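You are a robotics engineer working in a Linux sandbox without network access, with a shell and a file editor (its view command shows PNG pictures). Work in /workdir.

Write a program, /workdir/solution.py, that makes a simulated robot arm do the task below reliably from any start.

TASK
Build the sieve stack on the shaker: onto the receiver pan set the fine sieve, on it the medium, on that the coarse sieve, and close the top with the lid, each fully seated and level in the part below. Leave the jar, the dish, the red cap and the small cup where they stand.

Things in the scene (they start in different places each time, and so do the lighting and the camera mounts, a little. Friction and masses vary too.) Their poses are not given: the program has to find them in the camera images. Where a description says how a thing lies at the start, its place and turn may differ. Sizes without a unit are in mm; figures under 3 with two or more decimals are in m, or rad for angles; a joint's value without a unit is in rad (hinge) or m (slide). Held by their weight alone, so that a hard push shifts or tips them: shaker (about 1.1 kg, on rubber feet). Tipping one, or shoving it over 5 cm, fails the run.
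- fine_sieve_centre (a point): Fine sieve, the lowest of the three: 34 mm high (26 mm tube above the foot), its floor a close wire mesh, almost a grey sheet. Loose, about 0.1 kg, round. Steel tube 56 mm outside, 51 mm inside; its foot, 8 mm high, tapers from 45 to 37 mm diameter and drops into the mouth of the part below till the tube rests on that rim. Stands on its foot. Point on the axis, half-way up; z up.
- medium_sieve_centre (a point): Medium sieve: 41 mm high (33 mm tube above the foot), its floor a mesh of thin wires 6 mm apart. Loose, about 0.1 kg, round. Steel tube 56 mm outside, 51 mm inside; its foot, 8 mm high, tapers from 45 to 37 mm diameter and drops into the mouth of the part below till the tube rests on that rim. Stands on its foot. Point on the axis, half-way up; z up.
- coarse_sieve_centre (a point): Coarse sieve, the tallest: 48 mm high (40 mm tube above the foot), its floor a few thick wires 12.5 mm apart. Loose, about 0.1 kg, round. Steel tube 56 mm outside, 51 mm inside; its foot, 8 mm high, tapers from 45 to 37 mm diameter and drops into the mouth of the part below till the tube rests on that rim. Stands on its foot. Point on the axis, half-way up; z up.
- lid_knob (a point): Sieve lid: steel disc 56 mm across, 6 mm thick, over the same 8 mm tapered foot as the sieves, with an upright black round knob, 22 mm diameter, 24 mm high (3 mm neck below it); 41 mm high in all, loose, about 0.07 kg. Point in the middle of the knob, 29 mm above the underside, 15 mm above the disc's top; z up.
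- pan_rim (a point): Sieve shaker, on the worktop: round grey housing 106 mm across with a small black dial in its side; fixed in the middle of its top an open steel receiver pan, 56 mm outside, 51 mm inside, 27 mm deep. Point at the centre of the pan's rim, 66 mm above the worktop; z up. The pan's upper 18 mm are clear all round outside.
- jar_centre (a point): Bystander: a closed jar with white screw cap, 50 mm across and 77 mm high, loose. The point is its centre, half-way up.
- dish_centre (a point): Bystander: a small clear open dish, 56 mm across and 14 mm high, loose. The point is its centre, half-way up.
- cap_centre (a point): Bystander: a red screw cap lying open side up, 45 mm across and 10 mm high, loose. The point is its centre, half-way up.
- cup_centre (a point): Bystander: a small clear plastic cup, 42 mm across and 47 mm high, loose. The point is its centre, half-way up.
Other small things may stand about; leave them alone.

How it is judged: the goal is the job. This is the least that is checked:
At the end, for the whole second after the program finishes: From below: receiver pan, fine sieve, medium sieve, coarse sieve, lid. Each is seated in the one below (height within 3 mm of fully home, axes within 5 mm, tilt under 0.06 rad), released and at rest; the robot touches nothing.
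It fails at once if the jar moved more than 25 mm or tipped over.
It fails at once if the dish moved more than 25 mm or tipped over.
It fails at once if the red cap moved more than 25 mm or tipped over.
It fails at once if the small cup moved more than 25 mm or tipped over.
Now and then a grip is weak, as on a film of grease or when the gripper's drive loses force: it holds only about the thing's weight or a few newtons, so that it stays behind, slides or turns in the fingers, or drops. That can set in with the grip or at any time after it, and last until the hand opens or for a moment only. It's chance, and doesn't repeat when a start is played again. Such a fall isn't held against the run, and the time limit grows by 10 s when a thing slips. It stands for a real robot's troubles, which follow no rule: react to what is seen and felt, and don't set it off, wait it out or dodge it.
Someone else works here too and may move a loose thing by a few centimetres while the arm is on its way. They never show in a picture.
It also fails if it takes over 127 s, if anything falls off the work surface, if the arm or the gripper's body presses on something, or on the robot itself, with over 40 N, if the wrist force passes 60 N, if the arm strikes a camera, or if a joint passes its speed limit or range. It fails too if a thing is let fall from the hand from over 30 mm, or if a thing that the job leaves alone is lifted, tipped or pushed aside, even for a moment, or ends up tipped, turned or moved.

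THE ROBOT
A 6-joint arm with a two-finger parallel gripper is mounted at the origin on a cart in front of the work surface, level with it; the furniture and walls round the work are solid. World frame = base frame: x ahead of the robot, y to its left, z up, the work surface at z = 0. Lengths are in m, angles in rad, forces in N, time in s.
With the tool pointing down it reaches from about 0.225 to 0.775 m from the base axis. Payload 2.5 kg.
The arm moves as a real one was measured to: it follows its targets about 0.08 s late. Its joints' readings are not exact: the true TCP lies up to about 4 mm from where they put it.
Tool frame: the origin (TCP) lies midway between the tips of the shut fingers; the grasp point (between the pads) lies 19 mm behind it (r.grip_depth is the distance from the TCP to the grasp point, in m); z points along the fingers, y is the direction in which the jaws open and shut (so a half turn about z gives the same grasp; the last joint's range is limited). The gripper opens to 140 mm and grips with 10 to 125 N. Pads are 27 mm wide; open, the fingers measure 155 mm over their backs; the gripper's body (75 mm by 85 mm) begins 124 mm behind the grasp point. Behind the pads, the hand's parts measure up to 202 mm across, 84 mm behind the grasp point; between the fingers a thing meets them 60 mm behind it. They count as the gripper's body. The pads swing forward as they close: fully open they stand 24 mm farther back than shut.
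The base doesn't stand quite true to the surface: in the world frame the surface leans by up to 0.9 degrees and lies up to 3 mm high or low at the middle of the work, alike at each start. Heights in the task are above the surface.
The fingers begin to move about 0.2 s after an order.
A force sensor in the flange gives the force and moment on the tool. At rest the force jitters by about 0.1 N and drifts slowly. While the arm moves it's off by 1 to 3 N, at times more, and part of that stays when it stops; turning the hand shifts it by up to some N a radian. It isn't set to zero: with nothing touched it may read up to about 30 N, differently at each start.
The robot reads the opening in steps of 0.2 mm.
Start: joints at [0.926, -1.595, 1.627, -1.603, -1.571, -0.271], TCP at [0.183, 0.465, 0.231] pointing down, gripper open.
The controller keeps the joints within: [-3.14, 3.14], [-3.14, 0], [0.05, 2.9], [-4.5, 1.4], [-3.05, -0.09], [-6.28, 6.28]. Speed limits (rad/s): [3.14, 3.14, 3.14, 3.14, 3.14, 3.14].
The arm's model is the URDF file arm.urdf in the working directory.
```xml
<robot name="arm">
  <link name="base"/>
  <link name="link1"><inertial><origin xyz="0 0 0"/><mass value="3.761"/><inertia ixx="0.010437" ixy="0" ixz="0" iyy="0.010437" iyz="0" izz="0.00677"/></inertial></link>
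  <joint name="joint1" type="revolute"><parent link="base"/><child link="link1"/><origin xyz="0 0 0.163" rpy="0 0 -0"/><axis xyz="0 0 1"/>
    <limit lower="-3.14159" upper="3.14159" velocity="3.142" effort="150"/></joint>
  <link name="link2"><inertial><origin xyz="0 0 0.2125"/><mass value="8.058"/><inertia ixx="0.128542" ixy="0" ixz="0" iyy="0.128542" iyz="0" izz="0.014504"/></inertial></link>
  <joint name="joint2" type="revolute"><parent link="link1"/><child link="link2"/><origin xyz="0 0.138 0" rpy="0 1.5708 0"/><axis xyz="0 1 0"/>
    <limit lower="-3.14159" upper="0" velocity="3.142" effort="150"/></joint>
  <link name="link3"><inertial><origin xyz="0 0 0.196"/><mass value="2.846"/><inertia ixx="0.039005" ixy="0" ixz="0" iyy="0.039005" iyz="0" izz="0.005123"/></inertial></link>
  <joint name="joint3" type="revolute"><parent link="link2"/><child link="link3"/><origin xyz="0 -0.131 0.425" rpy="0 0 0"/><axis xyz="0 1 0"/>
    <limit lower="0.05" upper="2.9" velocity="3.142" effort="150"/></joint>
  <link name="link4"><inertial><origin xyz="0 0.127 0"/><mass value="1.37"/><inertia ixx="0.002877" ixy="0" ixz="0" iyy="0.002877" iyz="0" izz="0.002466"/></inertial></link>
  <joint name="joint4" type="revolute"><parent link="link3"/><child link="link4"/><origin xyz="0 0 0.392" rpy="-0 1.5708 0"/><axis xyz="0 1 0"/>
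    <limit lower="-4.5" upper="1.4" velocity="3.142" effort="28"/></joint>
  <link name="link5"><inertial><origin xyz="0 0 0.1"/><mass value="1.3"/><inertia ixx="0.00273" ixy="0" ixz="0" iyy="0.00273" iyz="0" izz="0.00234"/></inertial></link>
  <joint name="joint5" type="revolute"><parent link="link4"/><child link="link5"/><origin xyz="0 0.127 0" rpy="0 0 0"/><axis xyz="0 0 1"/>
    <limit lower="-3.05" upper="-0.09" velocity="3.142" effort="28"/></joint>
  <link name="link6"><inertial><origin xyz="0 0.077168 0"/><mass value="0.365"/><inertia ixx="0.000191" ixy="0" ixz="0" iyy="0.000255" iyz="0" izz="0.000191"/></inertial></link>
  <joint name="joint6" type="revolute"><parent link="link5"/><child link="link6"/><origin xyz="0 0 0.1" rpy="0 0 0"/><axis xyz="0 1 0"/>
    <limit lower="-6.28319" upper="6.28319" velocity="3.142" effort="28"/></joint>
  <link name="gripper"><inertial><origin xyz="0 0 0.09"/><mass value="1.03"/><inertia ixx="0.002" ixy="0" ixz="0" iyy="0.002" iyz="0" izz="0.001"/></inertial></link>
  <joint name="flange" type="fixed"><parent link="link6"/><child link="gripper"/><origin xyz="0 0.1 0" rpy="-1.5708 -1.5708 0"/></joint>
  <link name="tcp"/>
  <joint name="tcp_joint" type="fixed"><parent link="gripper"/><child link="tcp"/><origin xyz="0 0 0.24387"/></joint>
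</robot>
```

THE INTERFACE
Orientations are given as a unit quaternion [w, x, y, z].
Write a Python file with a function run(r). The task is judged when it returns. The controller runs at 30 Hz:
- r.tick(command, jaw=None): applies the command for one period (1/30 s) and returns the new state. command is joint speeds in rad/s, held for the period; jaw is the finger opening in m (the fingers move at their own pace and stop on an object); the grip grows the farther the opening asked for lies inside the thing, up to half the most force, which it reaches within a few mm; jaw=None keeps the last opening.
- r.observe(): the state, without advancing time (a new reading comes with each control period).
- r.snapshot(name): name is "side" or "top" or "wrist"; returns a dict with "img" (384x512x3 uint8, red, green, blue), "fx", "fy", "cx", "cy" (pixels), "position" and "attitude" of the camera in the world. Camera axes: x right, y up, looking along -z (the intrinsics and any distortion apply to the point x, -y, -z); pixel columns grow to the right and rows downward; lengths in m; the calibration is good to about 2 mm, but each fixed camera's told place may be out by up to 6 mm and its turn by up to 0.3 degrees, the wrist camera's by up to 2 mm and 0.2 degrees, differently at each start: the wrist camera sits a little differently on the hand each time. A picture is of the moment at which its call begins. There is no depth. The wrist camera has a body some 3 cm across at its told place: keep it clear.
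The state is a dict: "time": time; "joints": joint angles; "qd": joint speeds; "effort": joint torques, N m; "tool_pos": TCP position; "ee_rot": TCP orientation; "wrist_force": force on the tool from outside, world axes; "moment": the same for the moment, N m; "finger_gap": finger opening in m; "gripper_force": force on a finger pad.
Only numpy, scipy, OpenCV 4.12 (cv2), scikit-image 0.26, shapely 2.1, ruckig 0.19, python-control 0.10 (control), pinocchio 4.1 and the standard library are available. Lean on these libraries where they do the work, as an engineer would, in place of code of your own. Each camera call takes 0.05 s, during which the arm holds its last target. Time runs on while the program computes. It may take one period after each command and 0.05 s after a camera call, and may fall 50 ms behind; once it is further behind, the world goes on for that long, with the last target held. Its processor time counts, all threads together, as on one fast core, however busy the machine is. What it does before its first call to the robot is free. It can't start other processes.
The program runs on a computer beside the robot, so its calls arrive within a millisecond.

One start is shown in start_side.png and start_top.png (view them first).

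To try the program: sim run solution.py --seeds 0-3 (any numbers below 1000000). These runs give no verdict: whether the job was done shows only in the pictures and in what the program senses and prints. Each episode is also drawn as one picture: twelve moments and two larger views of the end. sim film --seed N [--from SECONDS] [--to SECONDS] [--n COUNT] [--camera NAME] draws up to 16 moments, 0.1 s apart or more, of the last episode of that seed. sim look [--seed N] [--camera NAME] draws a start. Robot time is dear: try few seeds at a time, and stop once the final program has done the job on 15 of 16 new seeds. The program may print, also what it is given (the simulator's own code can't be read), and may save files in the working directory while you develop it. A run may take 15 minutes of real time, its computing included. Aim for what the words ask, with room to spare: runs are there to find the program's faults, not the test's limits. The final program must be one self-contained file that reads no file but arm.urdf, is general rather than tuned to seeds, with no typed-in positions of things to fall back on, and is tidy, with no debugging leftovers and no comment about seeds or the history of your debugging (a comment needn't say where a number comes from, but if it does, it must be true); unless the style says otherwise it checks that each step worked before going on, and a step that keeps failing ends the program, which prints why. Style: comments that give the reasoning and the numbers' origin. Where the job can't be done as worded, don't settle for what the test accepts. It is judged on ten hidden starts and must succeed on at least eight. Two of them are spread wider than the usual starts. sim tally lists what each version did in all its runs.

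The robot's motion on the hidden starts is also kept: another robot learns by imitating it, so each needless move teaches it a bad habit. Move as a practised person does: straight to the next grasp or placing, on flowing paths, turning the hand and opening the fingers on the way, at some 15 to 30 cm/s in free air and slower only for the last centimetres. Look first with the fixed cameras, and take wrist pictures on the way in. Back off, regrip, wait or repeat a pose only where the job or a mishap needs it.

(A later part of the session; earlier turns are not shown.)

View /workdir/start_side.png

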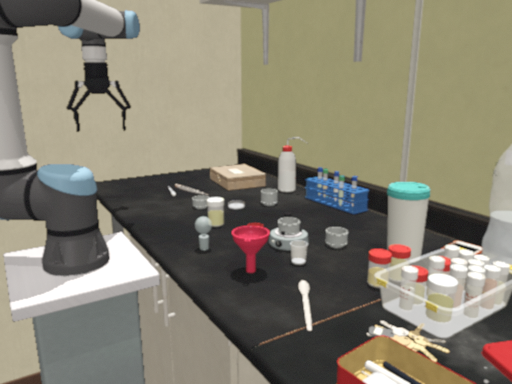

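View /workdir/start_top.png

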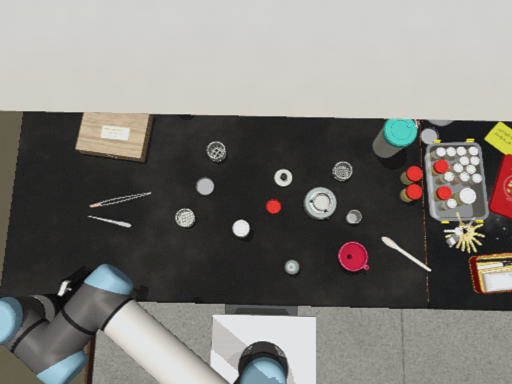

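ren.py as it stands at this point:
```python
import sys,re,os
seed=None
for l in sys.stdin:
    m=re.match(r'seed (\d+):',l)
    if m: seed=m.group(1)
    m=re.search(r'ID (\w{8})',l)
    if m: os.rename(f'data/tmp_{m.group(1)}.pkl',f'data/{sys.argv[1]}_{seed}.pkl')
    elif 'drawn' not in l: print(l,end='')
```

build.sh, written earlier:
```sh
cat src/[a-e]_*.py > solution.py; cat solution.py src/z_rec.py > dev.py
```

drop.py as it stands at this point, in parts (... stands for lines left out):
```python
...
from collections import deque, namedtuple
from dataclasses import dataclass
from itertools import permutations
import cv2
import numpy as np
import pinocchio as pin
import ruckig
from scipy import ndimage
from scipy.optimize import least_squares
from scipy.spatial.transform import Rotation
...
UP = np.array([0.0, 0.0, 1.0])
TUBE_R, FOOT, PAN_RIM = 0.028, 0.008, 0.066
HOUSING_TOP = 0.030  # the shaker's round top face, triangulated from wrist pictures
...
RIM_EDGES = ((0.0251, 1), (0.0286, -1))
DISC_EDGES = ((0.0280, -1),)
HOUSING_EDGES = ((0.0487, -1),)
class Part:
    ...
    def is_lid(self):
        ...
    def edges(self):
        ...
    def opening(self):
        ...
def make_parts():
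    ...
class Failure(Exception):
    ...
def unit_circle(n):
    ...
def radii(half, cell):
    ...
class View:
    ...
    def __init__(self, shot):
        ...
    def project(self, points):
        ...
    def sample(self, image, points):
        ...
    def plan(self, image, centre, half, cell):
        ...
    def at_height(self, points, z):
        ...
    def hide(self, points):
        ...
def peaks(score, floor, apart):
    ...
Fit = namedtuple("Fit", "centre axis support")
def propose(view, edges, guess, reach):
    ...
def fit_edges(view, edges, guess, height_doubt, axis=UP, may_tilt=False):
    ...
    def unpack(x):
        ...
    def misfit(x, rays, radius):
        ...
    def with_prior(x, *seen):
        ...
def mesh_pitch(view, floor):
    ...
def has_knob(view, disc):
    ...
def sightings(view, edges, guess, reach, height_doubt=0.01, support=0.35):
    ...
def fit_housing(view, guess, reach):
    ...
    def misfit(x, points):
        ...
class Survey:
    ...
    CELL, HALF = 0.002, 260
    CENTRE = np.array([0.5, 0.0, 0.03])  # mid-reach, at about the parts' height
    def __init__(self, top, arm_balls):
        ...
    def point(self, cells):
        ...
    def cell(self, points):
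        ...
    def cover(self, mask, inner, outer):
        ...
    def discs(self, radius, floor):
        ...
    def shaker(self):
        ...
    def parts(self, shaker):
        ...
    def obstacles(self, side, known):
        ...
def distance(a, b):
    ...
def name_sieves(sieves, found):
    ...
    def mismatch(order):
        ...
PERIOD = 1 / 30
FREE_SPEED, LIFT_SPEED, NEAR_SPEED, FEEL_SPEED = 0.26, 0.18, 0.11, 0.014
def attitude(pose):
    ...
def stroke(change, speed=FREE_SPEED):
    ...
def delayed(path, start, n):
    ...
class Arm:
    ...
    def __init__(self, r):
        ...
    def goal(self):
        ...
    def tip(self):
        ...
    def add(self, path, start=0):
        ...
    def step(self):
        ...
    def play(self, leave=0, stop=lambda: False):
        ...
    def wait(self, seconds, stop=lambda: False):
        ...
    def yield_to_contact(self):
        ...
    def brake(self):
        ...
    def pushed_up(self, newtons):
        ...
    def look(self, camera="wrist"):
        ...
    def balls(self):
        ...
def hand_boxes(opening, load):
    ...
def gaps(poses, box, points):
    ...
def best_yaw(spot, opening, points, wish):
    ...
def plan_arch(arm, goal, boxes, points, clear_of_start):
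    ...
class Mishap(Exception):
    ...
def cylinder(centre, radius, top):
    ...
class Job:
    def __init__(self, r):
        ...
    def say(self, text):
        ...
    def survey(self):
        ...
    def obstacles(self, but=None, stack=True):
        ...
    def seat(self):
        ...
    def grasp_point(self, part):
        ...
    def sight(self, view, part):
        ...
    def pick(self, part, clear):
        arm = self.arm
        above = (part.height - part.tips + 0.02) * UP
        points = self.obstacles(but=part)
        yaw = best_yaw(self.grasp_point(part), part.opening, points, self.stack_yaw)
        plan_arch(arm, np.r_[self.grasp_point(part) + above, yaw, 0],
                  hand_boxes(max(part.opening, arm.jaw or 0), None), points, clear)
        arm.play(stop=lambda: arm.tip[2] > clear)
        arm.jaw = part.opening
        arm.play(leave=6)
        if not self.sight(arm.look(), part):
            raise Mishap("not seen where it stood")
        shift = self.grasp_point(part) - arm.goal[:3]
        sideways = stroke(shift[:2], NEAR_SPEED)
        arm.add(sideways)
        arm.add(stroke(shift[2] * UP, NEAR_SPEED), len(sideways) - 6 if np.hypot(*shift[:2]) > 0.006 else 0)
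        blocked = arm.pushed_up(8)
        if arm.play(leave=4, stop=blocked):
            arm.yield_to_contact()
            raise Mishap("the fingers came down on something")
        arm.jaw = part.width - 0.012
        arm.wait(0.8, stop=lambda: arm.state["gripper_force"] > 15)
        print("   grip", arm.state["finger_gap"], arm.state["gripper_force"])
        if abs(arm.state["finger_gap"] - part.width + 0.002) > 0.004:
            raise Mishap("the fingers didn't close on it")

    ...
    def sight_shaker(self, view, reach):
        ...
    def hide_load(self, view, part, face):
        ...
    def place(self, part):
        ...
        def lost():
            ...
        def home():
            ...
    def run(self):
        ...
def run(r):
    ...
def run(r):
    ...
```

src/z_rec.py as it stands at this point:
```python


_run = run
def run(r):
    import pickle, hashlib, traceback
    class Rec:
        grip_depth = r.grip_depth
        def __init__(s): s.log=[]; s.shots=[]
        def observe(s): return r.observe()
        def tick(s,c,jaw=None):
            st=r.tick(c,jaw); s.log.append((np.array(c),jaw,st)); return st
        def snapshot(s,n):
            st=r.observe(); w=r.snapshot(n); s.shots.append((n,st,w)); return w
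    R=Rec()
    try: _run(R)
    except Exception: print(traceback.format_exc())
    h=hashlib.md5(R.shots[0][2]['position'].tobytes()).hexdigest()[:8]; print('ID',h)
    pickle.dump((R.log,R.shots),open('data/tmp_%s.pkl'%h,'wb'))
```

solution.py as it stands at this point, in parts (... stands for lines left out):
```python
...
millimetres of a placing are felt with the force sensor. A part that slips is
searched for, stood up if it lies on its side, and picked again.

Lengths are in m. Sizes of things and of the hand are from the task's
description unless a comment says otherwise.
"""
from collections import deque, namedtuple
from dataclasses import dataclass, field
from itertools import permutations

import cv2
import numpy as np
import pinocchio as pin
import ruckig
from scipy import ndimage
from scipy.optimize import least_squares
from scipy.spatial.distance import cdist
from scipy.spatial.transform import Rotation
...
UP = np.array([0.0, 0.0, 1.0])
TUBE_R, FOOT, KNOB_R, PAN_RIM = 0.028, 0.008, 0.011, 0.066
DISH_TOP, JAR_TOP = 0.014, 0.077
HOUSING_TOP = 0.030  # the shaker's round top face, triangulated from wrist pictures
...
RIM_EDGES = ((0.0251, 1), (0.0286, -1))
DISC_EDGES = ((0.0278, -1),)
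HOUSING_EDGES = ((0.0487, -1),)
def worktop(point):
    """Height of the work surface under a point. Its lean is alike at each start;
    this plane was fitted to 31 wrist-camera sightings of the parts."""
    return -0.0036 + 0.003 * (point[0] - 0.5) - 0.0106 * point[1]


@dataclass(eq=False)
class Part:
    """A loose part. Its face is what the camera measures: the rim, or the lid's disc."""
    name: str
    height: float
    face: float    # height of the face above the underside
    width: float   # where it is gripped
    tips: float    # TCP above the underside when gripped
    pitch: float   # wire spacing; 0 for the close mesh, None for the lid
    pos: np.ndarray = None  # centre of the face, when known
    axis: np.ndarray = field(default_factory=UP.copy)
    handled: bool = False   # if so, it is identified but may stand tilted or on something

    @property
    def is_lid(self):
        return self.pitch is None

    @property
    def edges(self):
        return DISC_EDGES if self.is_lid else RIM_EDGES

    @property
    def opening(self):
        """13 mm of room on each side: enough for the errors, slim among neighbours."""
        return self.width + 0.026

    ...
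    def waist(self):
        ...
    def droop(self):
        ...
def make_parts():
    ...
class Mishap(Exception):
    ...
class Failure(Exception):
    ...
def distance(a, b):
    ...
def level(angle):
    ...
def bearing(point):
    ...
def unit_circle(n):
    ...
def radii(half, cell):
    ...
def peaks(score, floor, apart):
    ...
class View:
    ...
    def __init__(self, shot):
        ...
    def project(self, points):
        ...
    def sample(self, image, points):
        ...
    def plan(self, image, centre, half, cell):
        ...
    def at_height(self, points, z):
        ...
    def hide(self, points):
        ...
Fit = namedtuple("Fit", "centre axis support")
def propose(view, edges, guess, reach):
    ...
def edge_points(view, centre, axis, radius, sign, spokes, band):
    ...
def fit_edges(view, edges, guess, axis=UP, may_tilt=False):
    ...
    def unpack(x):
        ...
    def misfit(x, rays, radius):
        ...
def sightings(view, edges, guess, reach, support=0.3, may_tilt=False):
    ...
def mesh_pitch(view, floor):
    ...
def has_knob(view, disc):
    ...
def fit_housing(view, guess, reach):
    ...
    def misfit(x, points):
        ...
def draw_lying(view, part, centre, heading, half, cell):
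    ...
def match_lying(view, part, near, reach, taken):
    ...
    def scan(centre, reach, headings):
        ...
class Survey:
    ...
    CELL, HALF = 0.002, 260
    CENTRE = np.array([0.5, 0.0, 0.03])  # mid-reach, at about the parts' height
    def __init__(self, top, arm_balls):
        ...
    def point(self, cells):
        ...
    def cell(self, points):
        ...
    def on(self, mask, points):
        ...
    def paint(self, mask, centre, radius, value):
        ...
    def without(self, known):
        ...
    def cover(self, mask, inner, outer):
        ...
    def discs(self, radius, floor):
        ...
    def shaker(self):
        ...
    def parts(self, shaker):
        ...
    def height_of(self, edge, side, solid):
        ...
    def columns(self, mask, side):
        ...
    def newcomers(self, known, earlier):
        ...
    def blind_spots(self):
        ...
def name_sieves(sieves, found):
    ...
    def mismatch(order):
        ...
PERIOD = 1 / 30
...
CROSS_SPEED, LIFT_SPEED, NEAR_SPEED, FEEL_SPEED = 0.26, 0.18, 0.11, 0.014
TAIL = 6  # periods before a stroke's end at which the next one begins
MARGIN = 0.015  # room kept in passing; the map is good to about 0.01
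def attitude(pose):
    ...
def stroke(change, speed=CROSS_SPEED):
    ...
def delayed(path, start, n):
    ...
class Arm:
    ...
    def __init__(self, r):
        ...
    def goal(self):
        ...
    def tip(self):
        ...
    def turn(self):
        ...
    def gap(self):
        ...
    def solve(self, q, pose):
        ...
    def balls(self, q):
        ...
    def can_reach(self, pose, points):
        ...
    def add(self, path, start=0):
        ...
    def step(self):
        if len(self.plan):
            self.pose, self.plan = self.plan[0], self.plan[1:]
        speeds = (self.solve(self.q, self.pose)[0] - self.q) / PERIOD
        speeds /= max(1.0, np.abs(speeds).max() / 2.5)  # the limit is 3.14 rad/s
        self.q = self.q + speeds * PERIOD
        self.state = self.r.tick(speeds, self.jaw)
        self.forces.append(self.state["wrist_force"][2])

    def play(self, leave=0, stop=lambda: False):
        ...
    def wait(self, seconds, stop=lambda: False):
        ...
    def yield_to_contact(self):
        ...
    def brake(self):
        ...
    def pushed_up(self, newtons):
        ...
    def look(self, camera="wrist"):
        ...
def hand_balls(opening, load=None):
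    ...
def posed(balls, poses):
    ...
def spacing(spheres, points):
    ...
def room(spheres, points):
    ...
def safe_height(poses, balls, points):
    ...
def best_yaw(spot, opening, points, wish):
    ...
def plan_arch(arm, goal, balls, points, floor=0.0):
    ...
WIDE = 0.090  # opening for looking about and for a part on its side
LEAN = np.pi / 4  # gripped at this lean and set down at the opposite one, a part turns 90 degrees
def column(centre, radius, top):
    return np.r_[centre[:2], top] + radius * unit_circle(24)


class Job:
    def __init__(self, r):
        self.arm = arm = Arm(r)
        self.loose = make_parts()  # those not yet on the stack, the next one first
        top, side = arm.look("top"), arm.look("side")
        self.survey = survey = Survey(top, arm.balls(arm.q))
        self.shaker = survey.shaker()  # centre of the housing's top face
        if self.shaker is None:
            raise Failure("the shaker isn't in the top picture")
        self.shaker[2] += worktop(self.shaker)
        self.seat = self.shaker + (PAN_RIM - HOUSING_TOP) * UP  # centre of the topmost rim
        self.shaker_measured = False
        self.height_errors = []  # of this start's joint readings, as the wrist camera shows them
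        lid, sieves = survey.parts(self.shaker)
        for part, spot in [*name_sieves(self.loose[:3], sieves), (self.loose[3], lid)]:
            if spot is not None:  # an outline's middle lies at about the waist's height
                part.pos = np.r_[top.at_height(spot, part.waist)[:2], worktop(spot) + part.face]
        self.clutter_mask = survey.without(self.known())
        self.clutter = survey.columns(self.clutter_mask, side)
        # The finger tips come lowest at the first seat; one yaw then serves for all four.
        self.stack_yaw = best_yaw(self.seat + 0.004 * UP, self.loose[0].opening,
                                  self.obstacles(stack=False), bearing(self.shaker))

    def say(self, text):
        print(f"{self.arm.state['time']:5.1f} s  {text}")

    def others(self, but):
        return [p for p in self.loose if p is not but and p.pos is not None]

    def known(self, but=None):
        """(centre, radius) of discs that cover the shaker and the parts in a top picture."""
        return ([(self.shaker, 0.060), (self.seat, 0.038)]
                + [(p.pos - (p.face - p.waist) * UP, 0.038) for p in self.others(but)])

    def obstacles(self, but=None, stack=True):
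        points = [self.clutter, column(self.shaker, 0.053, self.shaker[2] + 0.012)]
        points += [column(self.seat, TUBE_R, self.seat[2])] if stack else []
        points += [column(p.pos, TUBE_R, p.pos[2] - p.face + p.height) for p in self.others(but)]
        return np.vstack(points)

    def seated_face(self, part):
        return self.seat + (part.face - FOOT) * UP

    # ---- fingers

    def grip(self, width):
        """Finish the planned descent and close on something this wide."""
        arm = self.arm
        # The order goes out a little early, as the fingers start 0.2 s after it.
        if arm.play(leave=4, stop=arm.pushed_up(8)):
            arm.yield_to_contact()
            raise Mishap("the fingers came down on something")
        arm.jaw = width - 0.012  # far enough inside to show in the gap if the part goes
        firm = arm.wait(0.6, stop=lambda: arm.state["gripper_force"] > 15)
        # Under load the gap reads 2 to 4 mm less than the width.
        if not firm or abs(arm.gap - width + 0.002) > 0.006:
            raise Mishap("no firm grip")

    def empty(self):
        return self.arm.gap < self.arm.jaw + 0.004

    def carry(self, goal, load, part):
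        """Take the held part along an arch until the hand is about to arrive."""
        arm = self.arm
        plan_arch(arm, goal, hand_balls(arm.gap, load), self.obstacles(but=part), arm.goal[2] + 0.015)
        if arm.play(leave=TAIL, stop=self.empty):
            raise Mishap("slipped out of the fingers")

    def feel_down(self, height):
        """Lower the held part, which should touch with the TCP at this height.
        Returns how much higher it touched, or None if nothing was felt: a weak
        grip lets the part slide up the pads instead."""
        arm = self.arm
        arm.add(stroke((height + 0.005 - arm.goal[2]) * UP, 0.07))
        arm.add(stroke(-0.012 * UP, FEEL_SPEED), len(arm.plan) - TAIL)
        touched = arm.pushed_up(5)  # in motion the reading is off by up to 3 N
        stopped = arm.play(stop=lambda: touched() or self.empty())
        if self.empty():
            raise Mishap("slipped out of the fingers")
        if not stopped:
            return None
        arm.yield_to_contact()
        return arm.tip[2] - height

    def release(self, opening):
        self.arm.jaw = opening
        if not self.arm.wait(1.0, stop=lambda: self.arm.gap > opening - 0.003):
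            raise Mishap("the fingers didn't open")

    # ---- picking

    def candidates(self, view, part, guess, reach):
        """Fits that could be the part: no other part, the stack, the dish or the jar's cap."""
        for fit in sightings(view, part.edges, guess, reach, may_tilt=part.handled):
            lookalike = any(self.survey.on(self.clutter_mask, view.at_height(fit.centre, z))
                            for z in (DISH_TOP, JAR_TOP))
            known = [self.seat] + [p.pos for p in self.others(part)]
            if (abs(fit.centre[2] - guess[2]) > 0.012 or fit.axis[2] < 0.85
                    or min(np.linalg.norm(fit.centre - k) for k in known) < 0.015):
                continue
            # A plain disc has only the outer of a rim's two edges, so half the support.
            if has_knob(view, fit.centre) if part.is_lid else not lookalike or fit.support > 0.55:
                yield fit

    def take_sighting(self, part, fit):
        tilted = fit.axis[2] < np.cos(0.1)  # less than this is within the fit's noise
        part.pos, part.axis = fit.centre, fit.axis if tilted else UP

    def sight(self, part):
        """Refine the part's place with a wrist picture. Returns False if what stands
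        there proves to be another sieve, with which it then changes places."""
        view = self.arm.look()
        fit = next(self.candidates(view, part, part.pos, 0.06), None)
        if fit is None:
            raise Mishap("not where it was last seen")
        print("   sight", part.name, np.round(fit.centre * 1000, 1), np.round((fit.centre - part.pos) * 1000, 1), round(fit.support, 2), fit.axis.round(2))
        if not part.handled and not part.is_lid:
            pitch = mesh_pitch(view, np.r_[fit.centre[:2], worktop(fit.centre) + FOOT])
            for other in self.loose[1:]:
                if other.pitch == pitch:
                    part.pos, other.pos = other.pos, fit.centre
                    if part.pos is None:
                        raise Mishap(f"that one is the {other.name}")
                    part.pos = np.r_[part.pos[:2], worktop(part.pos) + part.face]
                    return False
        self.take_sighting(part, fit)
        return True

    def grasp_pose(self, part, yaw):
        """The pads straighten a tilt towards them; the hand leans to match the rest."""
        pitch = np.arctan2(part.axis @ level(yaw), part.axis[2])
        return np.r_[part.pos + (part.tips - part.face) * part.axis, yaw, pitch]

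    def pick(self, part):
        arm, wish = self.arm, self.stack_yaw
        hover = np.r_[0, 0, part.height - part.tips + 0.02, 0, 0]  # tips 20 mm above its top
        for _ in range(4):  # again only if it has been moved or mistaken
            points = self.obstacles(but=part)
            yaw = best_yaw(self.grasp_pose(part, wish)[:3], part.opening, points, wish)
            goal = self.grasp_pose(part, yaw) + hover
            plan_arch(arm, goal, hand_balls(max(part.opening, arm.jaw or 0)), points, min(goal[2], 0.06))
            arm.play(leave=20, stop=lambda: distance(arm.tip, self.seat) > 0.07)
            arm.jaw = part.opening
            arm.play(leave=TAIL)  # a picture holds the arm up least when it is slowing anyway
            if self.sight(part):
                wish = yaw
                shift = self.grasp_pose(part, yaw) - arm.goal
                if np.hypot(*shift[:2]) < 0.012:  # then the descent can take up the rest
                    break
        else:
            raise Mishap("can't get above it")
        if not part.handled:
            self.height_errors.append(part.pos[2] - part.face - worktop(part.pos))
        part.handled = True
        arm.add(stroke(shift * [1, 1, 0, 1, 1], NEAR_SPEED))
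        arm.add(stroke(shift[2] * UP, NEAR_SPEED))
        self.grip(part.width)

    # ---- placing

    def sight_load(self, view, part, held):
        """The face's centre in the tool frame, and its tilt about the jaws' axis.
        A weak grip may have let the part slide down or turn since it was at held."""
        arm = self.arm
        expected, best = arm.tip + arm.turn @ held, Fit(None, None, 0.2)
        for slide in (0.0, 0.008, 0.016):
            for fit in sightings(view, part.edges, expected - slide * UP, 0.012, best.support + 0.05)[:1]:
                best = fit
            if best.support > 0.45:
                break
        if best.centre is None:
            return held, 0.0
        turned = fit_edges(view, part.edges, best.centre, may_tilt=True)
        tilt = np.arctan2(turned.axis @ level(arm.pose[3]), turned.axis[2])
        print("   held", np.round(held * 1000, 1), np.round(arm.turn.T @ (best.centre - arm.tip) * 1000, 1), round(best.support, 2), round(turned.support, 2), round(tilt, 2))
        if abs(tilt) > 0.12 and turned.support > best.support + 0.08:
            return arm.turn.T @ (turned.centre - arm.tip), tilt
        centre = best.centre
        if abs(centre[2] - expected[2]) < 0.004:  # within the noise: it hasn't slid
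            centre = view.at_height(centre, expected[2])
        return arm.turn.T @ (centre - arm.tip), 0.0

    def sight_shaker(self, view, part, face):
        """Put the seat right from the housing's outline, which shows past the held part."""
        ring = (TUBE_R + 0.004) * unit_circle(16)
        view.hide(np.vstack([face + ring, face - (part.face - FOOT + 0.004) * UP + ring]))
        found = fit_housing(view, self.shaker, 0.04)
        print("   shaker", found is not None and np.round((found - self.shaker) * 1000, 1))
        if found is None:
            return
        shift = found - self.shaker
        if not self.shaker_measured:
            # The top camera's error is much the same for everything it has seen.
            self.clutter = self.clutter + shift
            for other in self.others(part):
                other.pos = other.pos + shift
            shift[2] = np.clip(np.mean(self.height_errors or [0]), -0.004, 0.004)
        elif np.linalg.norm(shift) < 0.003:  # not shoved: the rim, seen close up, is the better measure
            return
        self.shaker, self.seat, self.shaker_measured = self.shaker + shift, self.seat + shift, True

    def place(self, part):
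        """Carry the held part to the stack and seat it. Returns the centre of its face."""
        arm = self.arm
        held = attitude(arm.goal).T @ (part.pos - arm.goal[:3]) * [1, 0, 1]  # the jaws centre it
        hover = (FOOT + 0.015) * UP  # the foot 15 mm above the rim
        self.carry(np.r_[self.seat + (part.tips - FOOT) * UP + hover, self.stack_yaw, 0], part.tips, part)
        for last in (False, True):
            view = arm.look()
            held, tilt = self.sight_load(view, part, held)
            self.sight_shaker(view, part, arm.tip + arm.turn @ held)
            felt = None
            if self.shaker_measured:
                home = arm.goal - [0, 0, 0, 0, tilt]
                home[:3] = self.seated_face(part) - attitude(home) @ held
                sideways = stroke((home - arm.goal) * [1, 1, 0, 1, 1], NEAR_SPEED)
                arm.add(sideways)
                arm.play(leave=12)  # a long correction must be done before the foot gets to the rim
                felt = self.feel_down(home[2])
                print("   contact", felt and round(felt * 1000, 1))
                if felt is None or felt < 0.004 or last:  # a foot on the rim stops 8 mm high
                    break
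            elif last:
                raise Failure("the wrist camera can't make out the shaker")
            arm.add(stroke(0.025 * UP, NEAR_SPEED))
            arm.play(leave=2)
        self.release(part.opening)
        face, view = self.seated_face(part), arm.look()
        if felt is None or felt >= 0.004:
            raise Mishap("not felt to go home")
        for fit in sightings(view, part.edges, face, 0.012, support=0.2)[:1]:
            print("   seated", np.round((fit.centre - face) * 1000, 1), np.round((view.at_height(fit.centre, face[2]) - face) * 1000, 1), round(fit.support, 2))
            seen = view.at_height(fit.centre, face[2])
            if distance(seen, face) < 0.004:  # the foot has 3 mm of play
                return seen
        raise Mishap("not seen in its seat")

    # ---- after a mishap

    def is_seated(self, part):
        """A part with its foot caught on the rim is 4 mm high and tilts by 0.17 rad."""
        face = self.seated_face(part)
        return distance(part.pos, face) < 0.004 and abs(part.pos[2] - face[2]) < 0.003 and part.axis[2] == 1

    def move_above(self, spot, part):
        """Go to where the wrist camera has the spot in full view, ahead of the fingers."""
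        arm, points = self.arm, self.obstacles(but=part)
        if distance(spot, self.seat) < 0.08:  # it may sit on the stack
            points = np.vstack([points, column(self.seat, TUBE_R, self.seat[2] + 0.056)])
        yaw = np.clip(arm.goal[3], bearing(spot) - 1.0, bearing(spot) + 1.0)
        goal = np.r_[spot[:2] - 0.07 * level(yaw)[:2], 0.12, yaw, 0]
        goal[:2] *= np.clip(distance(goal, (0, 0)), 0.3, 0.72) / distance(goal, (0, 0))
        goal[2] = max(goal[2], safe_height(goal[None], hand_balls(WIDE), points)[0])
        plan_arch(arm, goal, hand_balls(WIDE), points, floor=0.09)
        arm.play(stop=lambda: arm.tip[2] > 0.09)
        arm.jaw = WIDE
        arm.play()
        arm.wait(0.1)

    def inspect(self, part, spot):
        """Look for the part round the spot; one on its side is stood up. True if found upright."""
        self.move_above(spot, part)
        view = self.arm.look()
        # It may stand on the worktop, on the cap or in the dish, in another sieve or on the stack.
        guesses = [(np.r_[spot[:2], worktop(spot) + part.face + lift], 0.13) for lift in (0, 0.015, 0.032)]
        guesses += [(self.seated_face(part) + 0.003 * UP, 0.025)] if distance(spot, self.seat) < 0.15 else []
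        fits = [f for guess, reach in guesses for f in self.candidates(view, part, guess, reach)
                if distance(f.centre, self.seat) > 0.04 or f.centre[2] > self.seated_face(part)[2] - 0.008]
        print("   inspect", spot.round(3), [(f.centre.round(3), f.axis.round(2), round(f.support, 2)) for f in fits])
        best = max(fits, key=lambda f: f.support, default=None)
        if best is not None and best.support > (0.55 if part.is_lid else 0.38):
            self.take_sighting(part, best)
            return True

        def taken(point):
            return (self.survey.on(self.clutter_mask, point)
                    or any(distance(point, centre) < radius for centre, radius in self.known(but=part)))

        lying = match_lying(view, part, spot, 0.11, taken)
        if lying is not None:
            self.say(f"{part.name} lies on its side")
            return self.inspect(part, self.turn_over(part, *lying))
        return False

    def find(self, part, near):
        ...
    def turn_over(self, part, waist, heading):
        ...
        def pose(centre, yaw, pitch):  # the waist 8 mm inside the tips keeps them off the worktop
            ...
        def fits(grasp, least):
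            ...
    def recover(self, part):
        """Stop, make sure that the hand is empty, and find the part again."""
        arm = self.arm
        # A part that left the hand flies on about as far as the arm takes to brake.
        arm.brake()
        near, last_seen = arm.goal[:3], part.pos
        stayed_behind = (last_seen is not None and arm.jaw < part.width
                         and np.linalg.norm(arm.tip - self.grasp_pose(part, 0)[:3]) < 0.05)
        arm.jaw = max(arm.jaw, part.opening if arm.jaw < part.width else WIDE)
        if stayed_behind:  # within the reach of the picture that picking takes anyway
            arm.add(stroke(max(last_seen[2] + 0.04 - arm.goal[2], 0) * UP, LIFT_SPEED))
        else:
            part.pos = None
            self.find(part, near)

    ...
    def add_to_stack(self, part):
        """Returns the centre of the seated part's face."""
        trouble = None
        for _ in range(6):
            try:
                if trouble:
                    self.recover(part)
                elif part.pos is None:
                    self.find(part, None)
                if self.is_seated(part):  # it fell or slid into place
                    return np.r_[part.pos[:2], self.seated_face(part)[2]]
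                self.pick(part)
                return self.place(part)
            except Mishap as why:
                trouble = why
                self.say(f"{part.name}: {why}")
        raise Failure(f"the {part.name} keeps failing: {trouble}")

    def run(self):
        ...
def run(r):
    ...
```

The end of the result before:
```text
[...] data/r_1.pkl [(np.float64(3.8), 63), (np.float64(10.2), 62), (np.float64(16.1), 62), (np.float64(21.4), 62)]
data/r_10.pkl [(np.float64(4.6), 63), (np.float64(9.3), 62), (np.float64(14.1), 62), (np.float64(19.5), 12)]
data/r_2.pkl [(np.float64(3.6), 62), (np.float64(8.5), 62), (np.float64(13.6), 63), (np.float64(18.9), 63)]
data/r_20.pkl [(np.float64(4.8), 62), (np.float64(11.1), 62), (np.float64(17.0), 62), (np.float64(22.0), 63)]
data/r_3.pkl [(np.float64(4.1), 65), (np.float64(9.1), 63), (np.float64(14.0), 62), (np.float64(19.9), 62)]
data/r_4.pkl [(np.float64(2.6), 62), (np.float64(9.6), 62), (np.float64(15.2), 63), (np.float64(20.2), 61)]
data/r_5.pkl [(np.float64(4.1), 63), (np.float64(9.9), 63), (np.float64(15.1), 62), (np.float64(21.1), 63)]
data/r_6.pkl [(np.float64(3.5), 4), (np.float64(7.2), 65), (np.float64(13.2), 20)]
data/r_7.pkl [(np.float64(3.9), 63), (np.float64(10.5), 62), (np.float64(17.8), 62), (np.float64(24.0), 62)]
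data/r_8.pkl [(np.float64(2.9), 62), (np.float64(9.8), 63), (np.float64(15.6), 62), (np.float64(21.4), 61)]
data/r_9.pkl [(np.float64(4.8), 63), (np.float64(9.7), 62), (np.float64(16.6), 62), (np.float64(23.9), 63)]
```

```bash
cd /workdir; python - <<'E'
def sub(f,pairs):
    s=open(f).read()
    for a,b in pairs:
        if isinstance(a,tuple):
            i=s.index(a[0]);j=s.index(a[1],i);s=s[:i]+b+s[j:]
        else:
            assert a in s,a; s=s.replace(a,b)
    open(f,'w').write(s)
sub('src/a_head.py',[("    axis: np.ndarray = field(default_factory=UP.copy)\n",""),("dataclass, field","dataclass"),
("    @property\n    def opening",'''    @property
    def depth_noise(self):
        """How far a picture may misjudge the face's distance: a disc has only one edge to go by."""
        return 0.007 if self.is_lid else 0.004

    @property
    def opening''')])
sub('src/d_arm.py',[('''        speeds = (self.solve(self.q, self.pose)[0] - self.q) / PERIOD
''','''        q, error = self.solve(self.q, self.pose)
        if error > 0.002 or q[2] < 0.15:  # a straight elbow would set the arm flailing
            raise Failure(f"{self.pose[:3].round(3)} is out of reach")
        speeds = (q - self.q) / PERIOD
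''')])
sub('src/e_job.py',[
("        self.height_errors = []  # of this start's joint readings, as the wrist camera shows them\n","        self.height_errors = []  # of this start's joint readings, as the sieves' rims show them\n"),
("    def seated_face(",'''    def ground(self, point):
        """Height of the worktop as this start's joint readings have it."""
        return worktop(point) + np.mean(self.height_errors or [0])

    def seated_face('''),
("may_tilt=part.handled):","may_tilt=part.handled and not part.is_lid):"),
(("    def take_sighting","    # ---- placing"),'''    def sight(self, part):
        """Refine the part's place with a wrist picture, and return the fit. If it proves to
        be another sieve, the two change places on the map and None is returned."""
        view = self.arm.look()
        fit = next(self.candidates(view, part, part.pos, 0.06), None)
        if fit is None:
            raise Mishap("not where it was last seen")
        print("   sight", part.name, np.round(fit.centre * 1000, 1), np.round((fit.centre - part.pos) * 1000, 1), round(fit.support, 2), fit.axis.round(2))
        if not part.handled and not part.is_lid:
            pitch = mesh_pitch(view, np.r_[fit.centre[:2], worktop(fit.centre) + FOOT])
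            for other in self.loose[1:]:
                if other.pitch == pitch:
                    part.pos, other.pos = other.pos, fit.centre
                    if part.pos is None:
                        raise Mishap(f"that one is the {other.name}")
                    part.pos = np.r_[part.pos[:2], worktop(part.pos) + part.face]
                    return None
            self.height_errors.append(np.clip(fit.centre[2] - part.face - worktop(fit.centre), -0.005, 0.005))
        # Where it evidently stands on the worktop, that fixes its height better than one picture.
        standing = self.ground(fit.centre) + part.face
        on_worktop = abs(fit.centre[2] - standing) < part.depth_noise
        part.pos = view.at_height(fit.centre, standing) if on_worktop else fit.centre
        return fit

    def is_seated(self, part, fit):
        """A sieve with its foot caught on the rim is 4 mm high and tilts by 0.17 rad.
        A picture of the lid is too rough to tell."""
        face = self.seated_face(part)
        return (not part.is_lid and distance(fit.centre, face) < 0.004
                and abs(fit.centre[2] - face[2]) < 0.003 and fit.axis[2] > np.cos(0.08))

    def grasp_point(self, part):
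        return part.pos + (part.tips - part.face) * UP

    def pick(self, part):
        """Grip the part. Returns False, without gripping, if it has fallen into its seat."""
        arm, yaw = self.arm, self.stack_yaw
        hover = (part.height - part.tips + 0.02) * UP  # the tips 20 mm above its top
        for _ in range(4):  # again only if it has been moved or mistaken
            points = self.obstacles(but=part)
            yaw = best_yaw(self.grasp_point(part), part.opening, points, yaw)
            goal = np.r_[self.grasp_point(part) + hover, yaw, 0]
            plan_arch(arm, goal, hand_balls(max(part.opening, arm.jaw or 0)), points, min(goal[2], 0.06))
            arm.play(leave=20, stop=lambda: distance(arm.tip, self.seat) > 0.07)
            arm.jaw = part.opening
            arm.play(leave=TAIL)  # a picture holds the arm up least when it is slowing anyway
            fit = self.sight(part)
            if fit and distance(part.pos, goal) < 0.012:  # the descent can take up that much
                break
        else:
            raise Mishap("can't get above it")
        if self.is_seated(part, fit):
            return False
        part.handled = True
        shift = self.grasp_point(part) - arm.goal[:3]
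        arm.add(stroke(shift[:2], NEAR_SPEED))
        arm.add(stroke(shift[2] * UP, NEAR_SPEED))
        self.grip(part.width)
        return True

'''),
('''"""The face's centre in the tool frame, and its tilt about the jaws' axis.
        A weak grip may have let the part slide down or turn since it was at held."""''','''"""The face's centre in the tool frame, and the part's axis in the world.
        A weak grip may have let the part slide down or turn since it was at held."""'''),
(("            return held, 0.0","    def sight_shaker"),'''            return held, UP
        turned = fit_edges(view, part.edges, best.centre, may_tilt=True)
        print("   held", np.round(held * 1000, 1), np.round(arm.turn.T @ (best.centre - arm.tip) * 1000, 1), round(best.support, 2), round(turned.support, 2), turned.axis.round(2))
        if not part.is_lid and turned.axis[2] < np.cos(0.1) and turned.support > best.support + 0.05:
            return arm.turn.T @ (turned.centre - arm.tip), turned.axis
        centre = best.centre
        if abs(centre[2] - expected[2]) < part.depth_noise:  # it hasn't slid
            centre = view.at_height(centre, expected[2])
        return arm.turn.T @ (centre - arm.tip), UP

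'''),
("            shift[2] = np.clip(np.mean(self.height_errors or [0]), -0.004, 0.004)","            shift[2] = self.ground(found) + HOUSING_TOP - found[2]"),
(("        for last in (False, True):\n            view","    def move_above"),'''        high = 0.0
        for last in (False, True):
            view = arm.look()
            held, axis = self.sight_load(view, part, held)
            self.sight_shaker(view, part, arm.tip + arm.turn @ held)
            if self.shaker_measured:
                # Centre the top of the foot over the mouth. A tilted part touches
                # early with its low side, and drops level when it is let go.
                home = self.seat + (part.face - FOOT) * axis - attitude(arm.goal) @ held
                home[2] += TUBE_R * np.hypot(*axis[:2])
                arm.add(stroke((home - arm.goal[:3])[:2], NEAR_SPEED))
                arm.play(leave=12)  # a long correction must be done before the foot gets to the rim
                high += self.feel_down(home[2] + high)
                print("   contact", round(high * 1000, 1))
                if high < 0.004 or last:  # a foot on the rim stops 8 mm high
                    break
            elif last:
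                raise Failure("the wrist camera can't make out the shaker")
            arm.add(stroke(0.025 * UP, NEAR_SPEED))
            arm.play(leave=2)
        self.release(part.opening)
        face, view = self.seated_face(part), arm.look()
        for fit in sightings(view, part.edges, face, 0.012, support=0.15):
            seen = view.at_height(fit.centre, face[2])
            print("   seated", np.round((fit.centre - face) * 1000, 1), np.round((seen - face) * 1000, 1), round(fit.support, 2))
            # The foot has 3 mm of play. The height is either felt or seen to be right.
            if distance(seen, face) < 0.004 and (high < 0.004 or fit.centre[2] - face[2] < 0.002):
                return seen
        raise Mishap("not seen in its seat")

    # ---- after a mishap

'''),
('''Returns how much higher it touched, or None if nothing was felt: a weak
        grip lets the part slide up the pads instead."""''','''Returns how much higher it stopped. In a weak grip the part slides up the
        pads unfelt, and the stroke ends 7 mm lower."""'''),
('''        if not stopped:
            return None
        arm.yield_to_contact()''','''        if stopped:
            arm.yield_to_contact()'''),
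('''        arm, points = self.arm, self.obstacles(but=part)
        if distance(spot, self.seat) < 0.08:  # it may sit on the stack
            points = np.vstack([points, column(self.seat, TUBE_R, self.seat[2] + 0.056)])
''','''        arm, height = self.arm, 0.12
        points = np.vstack([self.obstacles(but=part), column(self.seat, TUBE_R, self.seat[2] + 0.05)])  # it may be there
        if distance(spot, self.seat) < 0.08:
            height = self.seat[2] + 0.065
'''),
("level(yaw)[:2], 0.12, yaw, 0]","level(yaw)[:2], height, yaw, 0]"),
("            self.take_sighting(part, best)","            part.pos = best.centre"),
("self.grasp_pose(part, 0)[:3]","self.grasp_point(part)"),
(("                if self.is_seated(part):  #","            except Mishap"),'''                if self.pick(part):
                    return self.place(part)
                return np.r_[part.pos[:2], self.seated_face(part)[2]]
'''),
])
s=open('src/z_rec.py').read()
s=s.replace("    except Exception: print(traceback.format_exc())","    except BaseException: print(traceback.format_exc())")
s=s.replace("            st=r.tick(c,jaw);","            jaw=INJECT(s,jaw)\n            st=r.tick(c,jaw);").replace("_run = run","_run = run\nINJECT=lambda s,jaw:jaw")
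s=s.replace("    R=Rec()","    R=Rec(); import builtins").replace("s.shots.append((n,st,w)); return w","s.shots.append((n,st,w))\n            if len(s.shots)==1: s.h=hashlib.md5(w['position'].tobytes()).hexdigest()[:8]\n            return w")
open('src/z_rec.py','w').write(s)
E
cat > src/y_inject.py <<'E'

# test only: let some carried parts go, once each
_rng=None;_plan=None;_until=0;_n=0
_carry=Job.carry
def _c(self,goal,load,part):
    global _rng,_plan,_until
    if _rng is None:
        _rng=np.random.default_rng(int(self.shaker[0]*1e6)+SALT);_plan=set(_rng.choice(WHICH,min(NDROP,len(WHICH)),replace=False))
    if part.name in _plan and load==part.tips:
        _plan.discard(part.name);arm=self.arm
        plan_arch(arm, goal, hand_balls(arm.gap, load), self.obstacles(but=part), arm.goal[2] + 0.015)
        arm.play(leave=int(len(arm.plan)*_rng.uniform(*WHEN)));j=arm.jaw;arm.jaw=part.width+.003;arm.wait(.14);arm.jaw=j;print('DROP',part.name,arm.tip.round(3))
        if arm.play(leave=TAIL, stop=self.empty): raise Mishap("slipped out of the fingers")
    else: _carry(self,goal,load,part)
Job.carry=_c
E
cat > inj.sh <<'E'
# usage: inj.sh seeds which ndrop when salt
sh build.sh; (cat solution.py; echo "WHICH=$2;NDROP=$3;WHEN=$4;SALT=${5:-0}"; cat src/y_inject.py src/z_rec.py) > inject.py
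sim run inject.py --seeds $1 | python ren.py r | grep -v -e '   held' -e '   shaker' -e '   seated' -e printed | cut -c1-330
E
sh inj.sh 11-14 "['medium sieve','coarse sieve','lid']" 2 "(.35,.75)"
```

```text
seed 11: ran (55.9 s, 0.82 s of it while the program computed)
  peaks (forces smoothed over 0.04 s; joint_speed as a share of its limit): {'wrist_N': 12.13, 'joint_speed': 0.58}
       sight fine sieve [562.5 119.7  26.9] [ 6.6  1.3 -2.4] 0.65 [0. 0. 1.]
       contact 0.7
      5.9 s  fine sieve seated
       sight medium sieve [ 546.2 -128.3   41.1] [1.4 1.3 2.2] 0.36 [0. 0. 1.]
    DROP medium sieve [0.449 0.086 0.131]
     10.6 s  medium sieve: slipped out of the fingers
       inspect [0.398 0.2   0.129] [(array([0.424, 0.119, 0.036]), array([ 0.  , -0.02,  1.  ]), np.float64(0.66)), (array([0.42 , 0.126, 0.053]), array([-0.38,  0.1 ,  0.92]), np.float64(0.54))]
       sight medium sieve [425.2 119.9  33.6] [ 1.6  0.5 -2.4] 0.85 [-0.01  0.01  1.  ]
       contact 3.0
     16.2 s  medium sieve seated
       sight coarse sieve [582.8 212.6  39.8] [ 2.7  1.2 -2.6] 0.72 [0. 0. 1.]
    DROP coarse sieve [0.452 0.217 0.165]
     20.3 s  coarse sieve: slipped out of the fingers
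       inspect [0.389 0.219 0.146] [(array([0.384, 0.221, 0.16 ]), array([ 0.23, -0.18,  0.96]), np.float64(0.4))]
       sight coarse sieve [383.7 222.7 157.1] [-0.3  1.4 -3.4] 0.54 [-0.31  0.19  0.93]
     23.4 s  coarse sieve: no firm grip
       sight coarse sieve [381.8 224.7 156.8] [-2.   2.  -0.4] 0.56 [-0.31  0.18  0.93]
     25.3 s  coarse sieve: no firm grip
       sight coarse sieve [379.4 227.1 156.1] [-2.4  2.4 -0.7] 0.6 [-0.3   0.17  0.94]
     27.2 s  coarse sieve: no firm grip
       sight coarse sieve [376.9 229.1 155.4] [-2.5  1.9 -0.7] 0.62 [-0.28  0.14  0.95]
       contact 1.4
     32.8 s  coarse sieve seated
       sight lid [693.2  95.6  13.3] [3.7 1.9 3.4] 0.88 [0. 0. 1.]
       contact 17.1
       contact 10.4
     39.9 s  lid: not seen in its seat
       inspect [0.39  0.223 0.179] []
       lying [(0.66, array([0.481, 0.2  , 0.019]), 330), (0.66, array([0.45 , 0.326, 0.019]), 170), (0.57, array([0.273, 0.328, 0.019]), 70), (0.48, array([0.337, 0.133, 0.019]), 115)]
       inspect [0.329 0.242 0.03 ] [(array([0.25 , 0.301, 0.029]), array([0., 0., 1.]), np.float64(0.46)), (array([0.249, 0.302, 0.051]), array([0., 0., 1.]), np.float64(0.79))]
       sight lid [247.8 304.5  46.7] [-1.2  2.7 -4.2] 0.68 [0. 0. 1.]
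     47.8 s  lid: no firm grip
       sight lid [247.9 304.7  48.2] [0.1 0.2 1.5] 0.75 [0. 0. 1.]
     49.5 s  lid: no firm grip
       sight lid [247.9 304.7  48.2] [-0.  0. -0.] 0.75 [0. 0. 1.]
     51.2 s  lid: no firm grip
       sight lid [247.9 304.7  48.3] [0.  0.  0.1] 0.74 [0. 0. 1.]
     52.9 s  lid: no firm grip
       sight lid [247.9 304.7  48.3] [-0. -0. -0.] 0.72 [0. 0. 1.]
     54.6 s  lid: no firm grip
    Stopped: the lid keeps failing: no firm grip
seed 12: ran (56.88 s, 1.72 s of it while the program computed)
  peaks (forces smoothed over 0.04 s; joint_speed as a share of its limit): {'wrist_N': 27.53, 'joint_speed': 0.53}
       sight fine sieve [647.2 233.8  29.8] [-1.2 -1.4  1.4] 0.66 [0. 0. 1.]
       contact 1.0
      5.7 s  fine sieve seated
       sight medium sieve [571.5 110.2  36.9] [-4.6 -2.8  0.5] 0.62 [0. 0. 1.]
       contact 0.2
     10.4 s  medium sieve seated
       sight coarse sieve [ 596.2 -246.    49.1] [-3.2 -0.2  1.8] 0.83 [0. 0. 1.]
    DROP coarse sieve [ 0.596 -0.246  0.137]
     15.0 s  coarse sieve: slipped out of the fingers
       inspect [ 0.625 -0.16   0.172] []
       lying [(0.66, array([ 0.515, -0.147,  0.026]), 45), (0.55, array([ 0.718, -0.217,  0.026]), 205), (0.56, array([ 0.512, -0.178,  0.026]), 355), (0.55, array([ 0.613, -0.241,  0.026]), 85), (0.5, array([ 0.623, -0.096,  0.026]), 190)]
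       inspect [ 0.597 -0.346  0.03 ] [(array([ 0.577, -0.334,  0.041]), array([-0.01, -0.09,  1.  ]), np.float64(0.72))]
       sight coarse sieve [ 576.6 -333.7   40.1] [-0.3  0.6 -0.7] 0.66 [0.02 0.01 1.  ]
       contact -1.8
     25.1 s  coarse sieve seated
       sight lid [538.3 291.    7.4] [-4.3 -3.1 -0.1] 0.93 [0. 0. 1.]
    DROP lid [0.657 0.108 0.192]
     29.3 s  lid: slipped out of the fingers
       inspect [0.695 0.049 0.201] []
       lying [(0.57, array([0.79 , 0.171, 0.022]), 355), (0.49, array([0.703, 0.16 , 0.022]), 210), (0.46, array([ 0.697, -0.044,  0.022]), 255)]
       inspect [0.404 0.394 0.03 ] []
       lying [(0.93, array([0.421, 0.374, 0.017]), 220), (0.51, array([0.377, 0.319, 0.017]), 210), (0.59, array([0.371, 0.481, 0.017]), 215), (0.47, array([0.389, 0.304, 0.017]), 225)]
     33.2 s  lid lies on its side
       turn True [ 0.425  0.378  0.012  0.698 -0.785] [0.421 0.374 0.011] 1.25
       inspect [0.421 0.374 0.011] [(array([0.426, 0.387, 0.007]), array([0., 0., 1.]), np.float64(0.99))]
       sight lid [426.1 383.4   7.2] [-0.1 -3.2 -0.1] 0.97 [0. 0. 1.]
       contact 15.1
       contact 16.2
     48.9 s  lid: not seen in its seat
       inspect [0.695 0.05  0.192] [(array([0.697, 0.047, 0.179]), array([0., 0., 1.]), np.float64(0.36))]
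       lying [(0.58, array([0.788, 0.171, 0.022]), 0), (0.48, array([0.701, 0.162, 0.022]), 210), (0.45, array([ 0.695, -0.043,  0.022]), 255)]
       inspect [0.654 0.42  0.03 ] []
       lying [(0.53, array([0.755, 0.408, 0.018]), 270), (0.51, array([0.645, 0.429, 0.018]), 165), (0.51, array([0.745, 0.346, 0.018]), 320), (0.49, array([0.726, 0.318, 0.018]), 150)]
    Stopped: can't find the lid in a position to pick it up
seed 13: ran (34.86 s, 0.69 s of it while the program computed)
  peaks (forces smoothed over 0.04 s; joint_speed as a share of its limit): {'wrist_N': 12.94, 'joint_speed': 0.41}; upsets: ['fine_sieve was moved 32 mm at 0.7 s']
       sight fine sieve [359.2 298.3  26.5] [-23.4 -29.7  -0. ] 0.59 [0. 0. 1.]
       sight fine sieve [359.2 298.4  27.1] [-0.   0.1  0.6] 0.66 [0. 0. 1.]
       contact 0.6
      5.4 s  fine sieve seated
       sight medium sieve [ 512.3 -205.4   40.5] [0.8 1.9 0.8] 0.79 [0. 0. 1.]
    DROP medium sieve [ 0.529 -0.058  0.133]
      9.9 s  medium sieve: slipped out of the fingers
       inspect [0.544 0.074 0.134] [(array([0.637, 0.116, 0.037]), array([-0.03, -0.03,  1.  ]), np.float64(0.53))]
       sight medium sieve [636.3 114.6  37.7] [-0.8 -1.1  0.7] 0.84 [-0.02  0.02  1.  ]
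       contact 0.9
     15.4 s  medium sieve seated
       sight coarse sieve [715.2  -1.7  45. ] [-2.1  0.6 -0.1] 0.53 [0. 0. 1.]
       contact -2.5
     20.9 s  coarse sieve seated
       sight lid [ 387.9 -212.    13.8] [ 1.9 -0.2  1.6] 0.96 [0. 0. 1.]
    DROP lid [ 0.438 -0.091  0.142]
     25.5 s  lid: slipped out of the fingers
       inspect [0.489 0.031 0.214] []
       lying [(0.69, array([0.463, 0.022, 0.021]), 70), (0.58, array([ 0.553, -0.02 ,  0.021]), 115)]
       inspect [0.472 0.024 0.03 ] []
       lying [(0.73, array([0.463, 0.022, 0.021]), 70), (0.53, array([ 0.541, -0.023,  0.021]), 95), (0.49, array([ 0.373, -0.078,  0.021]), 310)]
       inspect [0.652 0.42  0.03 ] []
       lying [(0.56, array([0.766, 0.405, 0.018]), 270), (0.51, array([0.646, 0.429, 0.018]), 175)]
    Stopped: can't find the lid in a position to pick it up
seed 14: ran (12.3 s, 0.38 s of it while the program computed)
  peaks (forces smoothed over 0.04 s; joint_speed as a share of its limit): {'wrist_N': 10.57, 'joint_speed': 0.27}
       sight fine sieve [523.4 -18.   30.4] [-0.3 -3.5 -0.2] 0.65 [0. 0. 1.]
       contact 0.6
      6.0 s  fine sieve seated
       sight medium sieve [691.7 116.4  36.7] [-2.  -1.6  0. ] 0.72 [0. 0. 1.]
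    DROP medium sieve [0.691 0.117 0.071]
      9.6 s  medium sieve: slipped out of the fingers
       inspect [0.594 0.133 0.134] [(array([0.534, 0.147, 0.128]), array([0.04, 0.21, 0.98]), np.float64(0.32))]
       lying [(0.94, array([0.681, 0.051, 0.023]), 270), (0.47, array([0.702, 0.16 , 0.023]), 140), (0.5, array([0.473, 0.025, 0.023]), 310)]
     10.6 s  medium sieve lies on its side
    Stopped: no room for the fingers round the lying medium sieve
4 run
```

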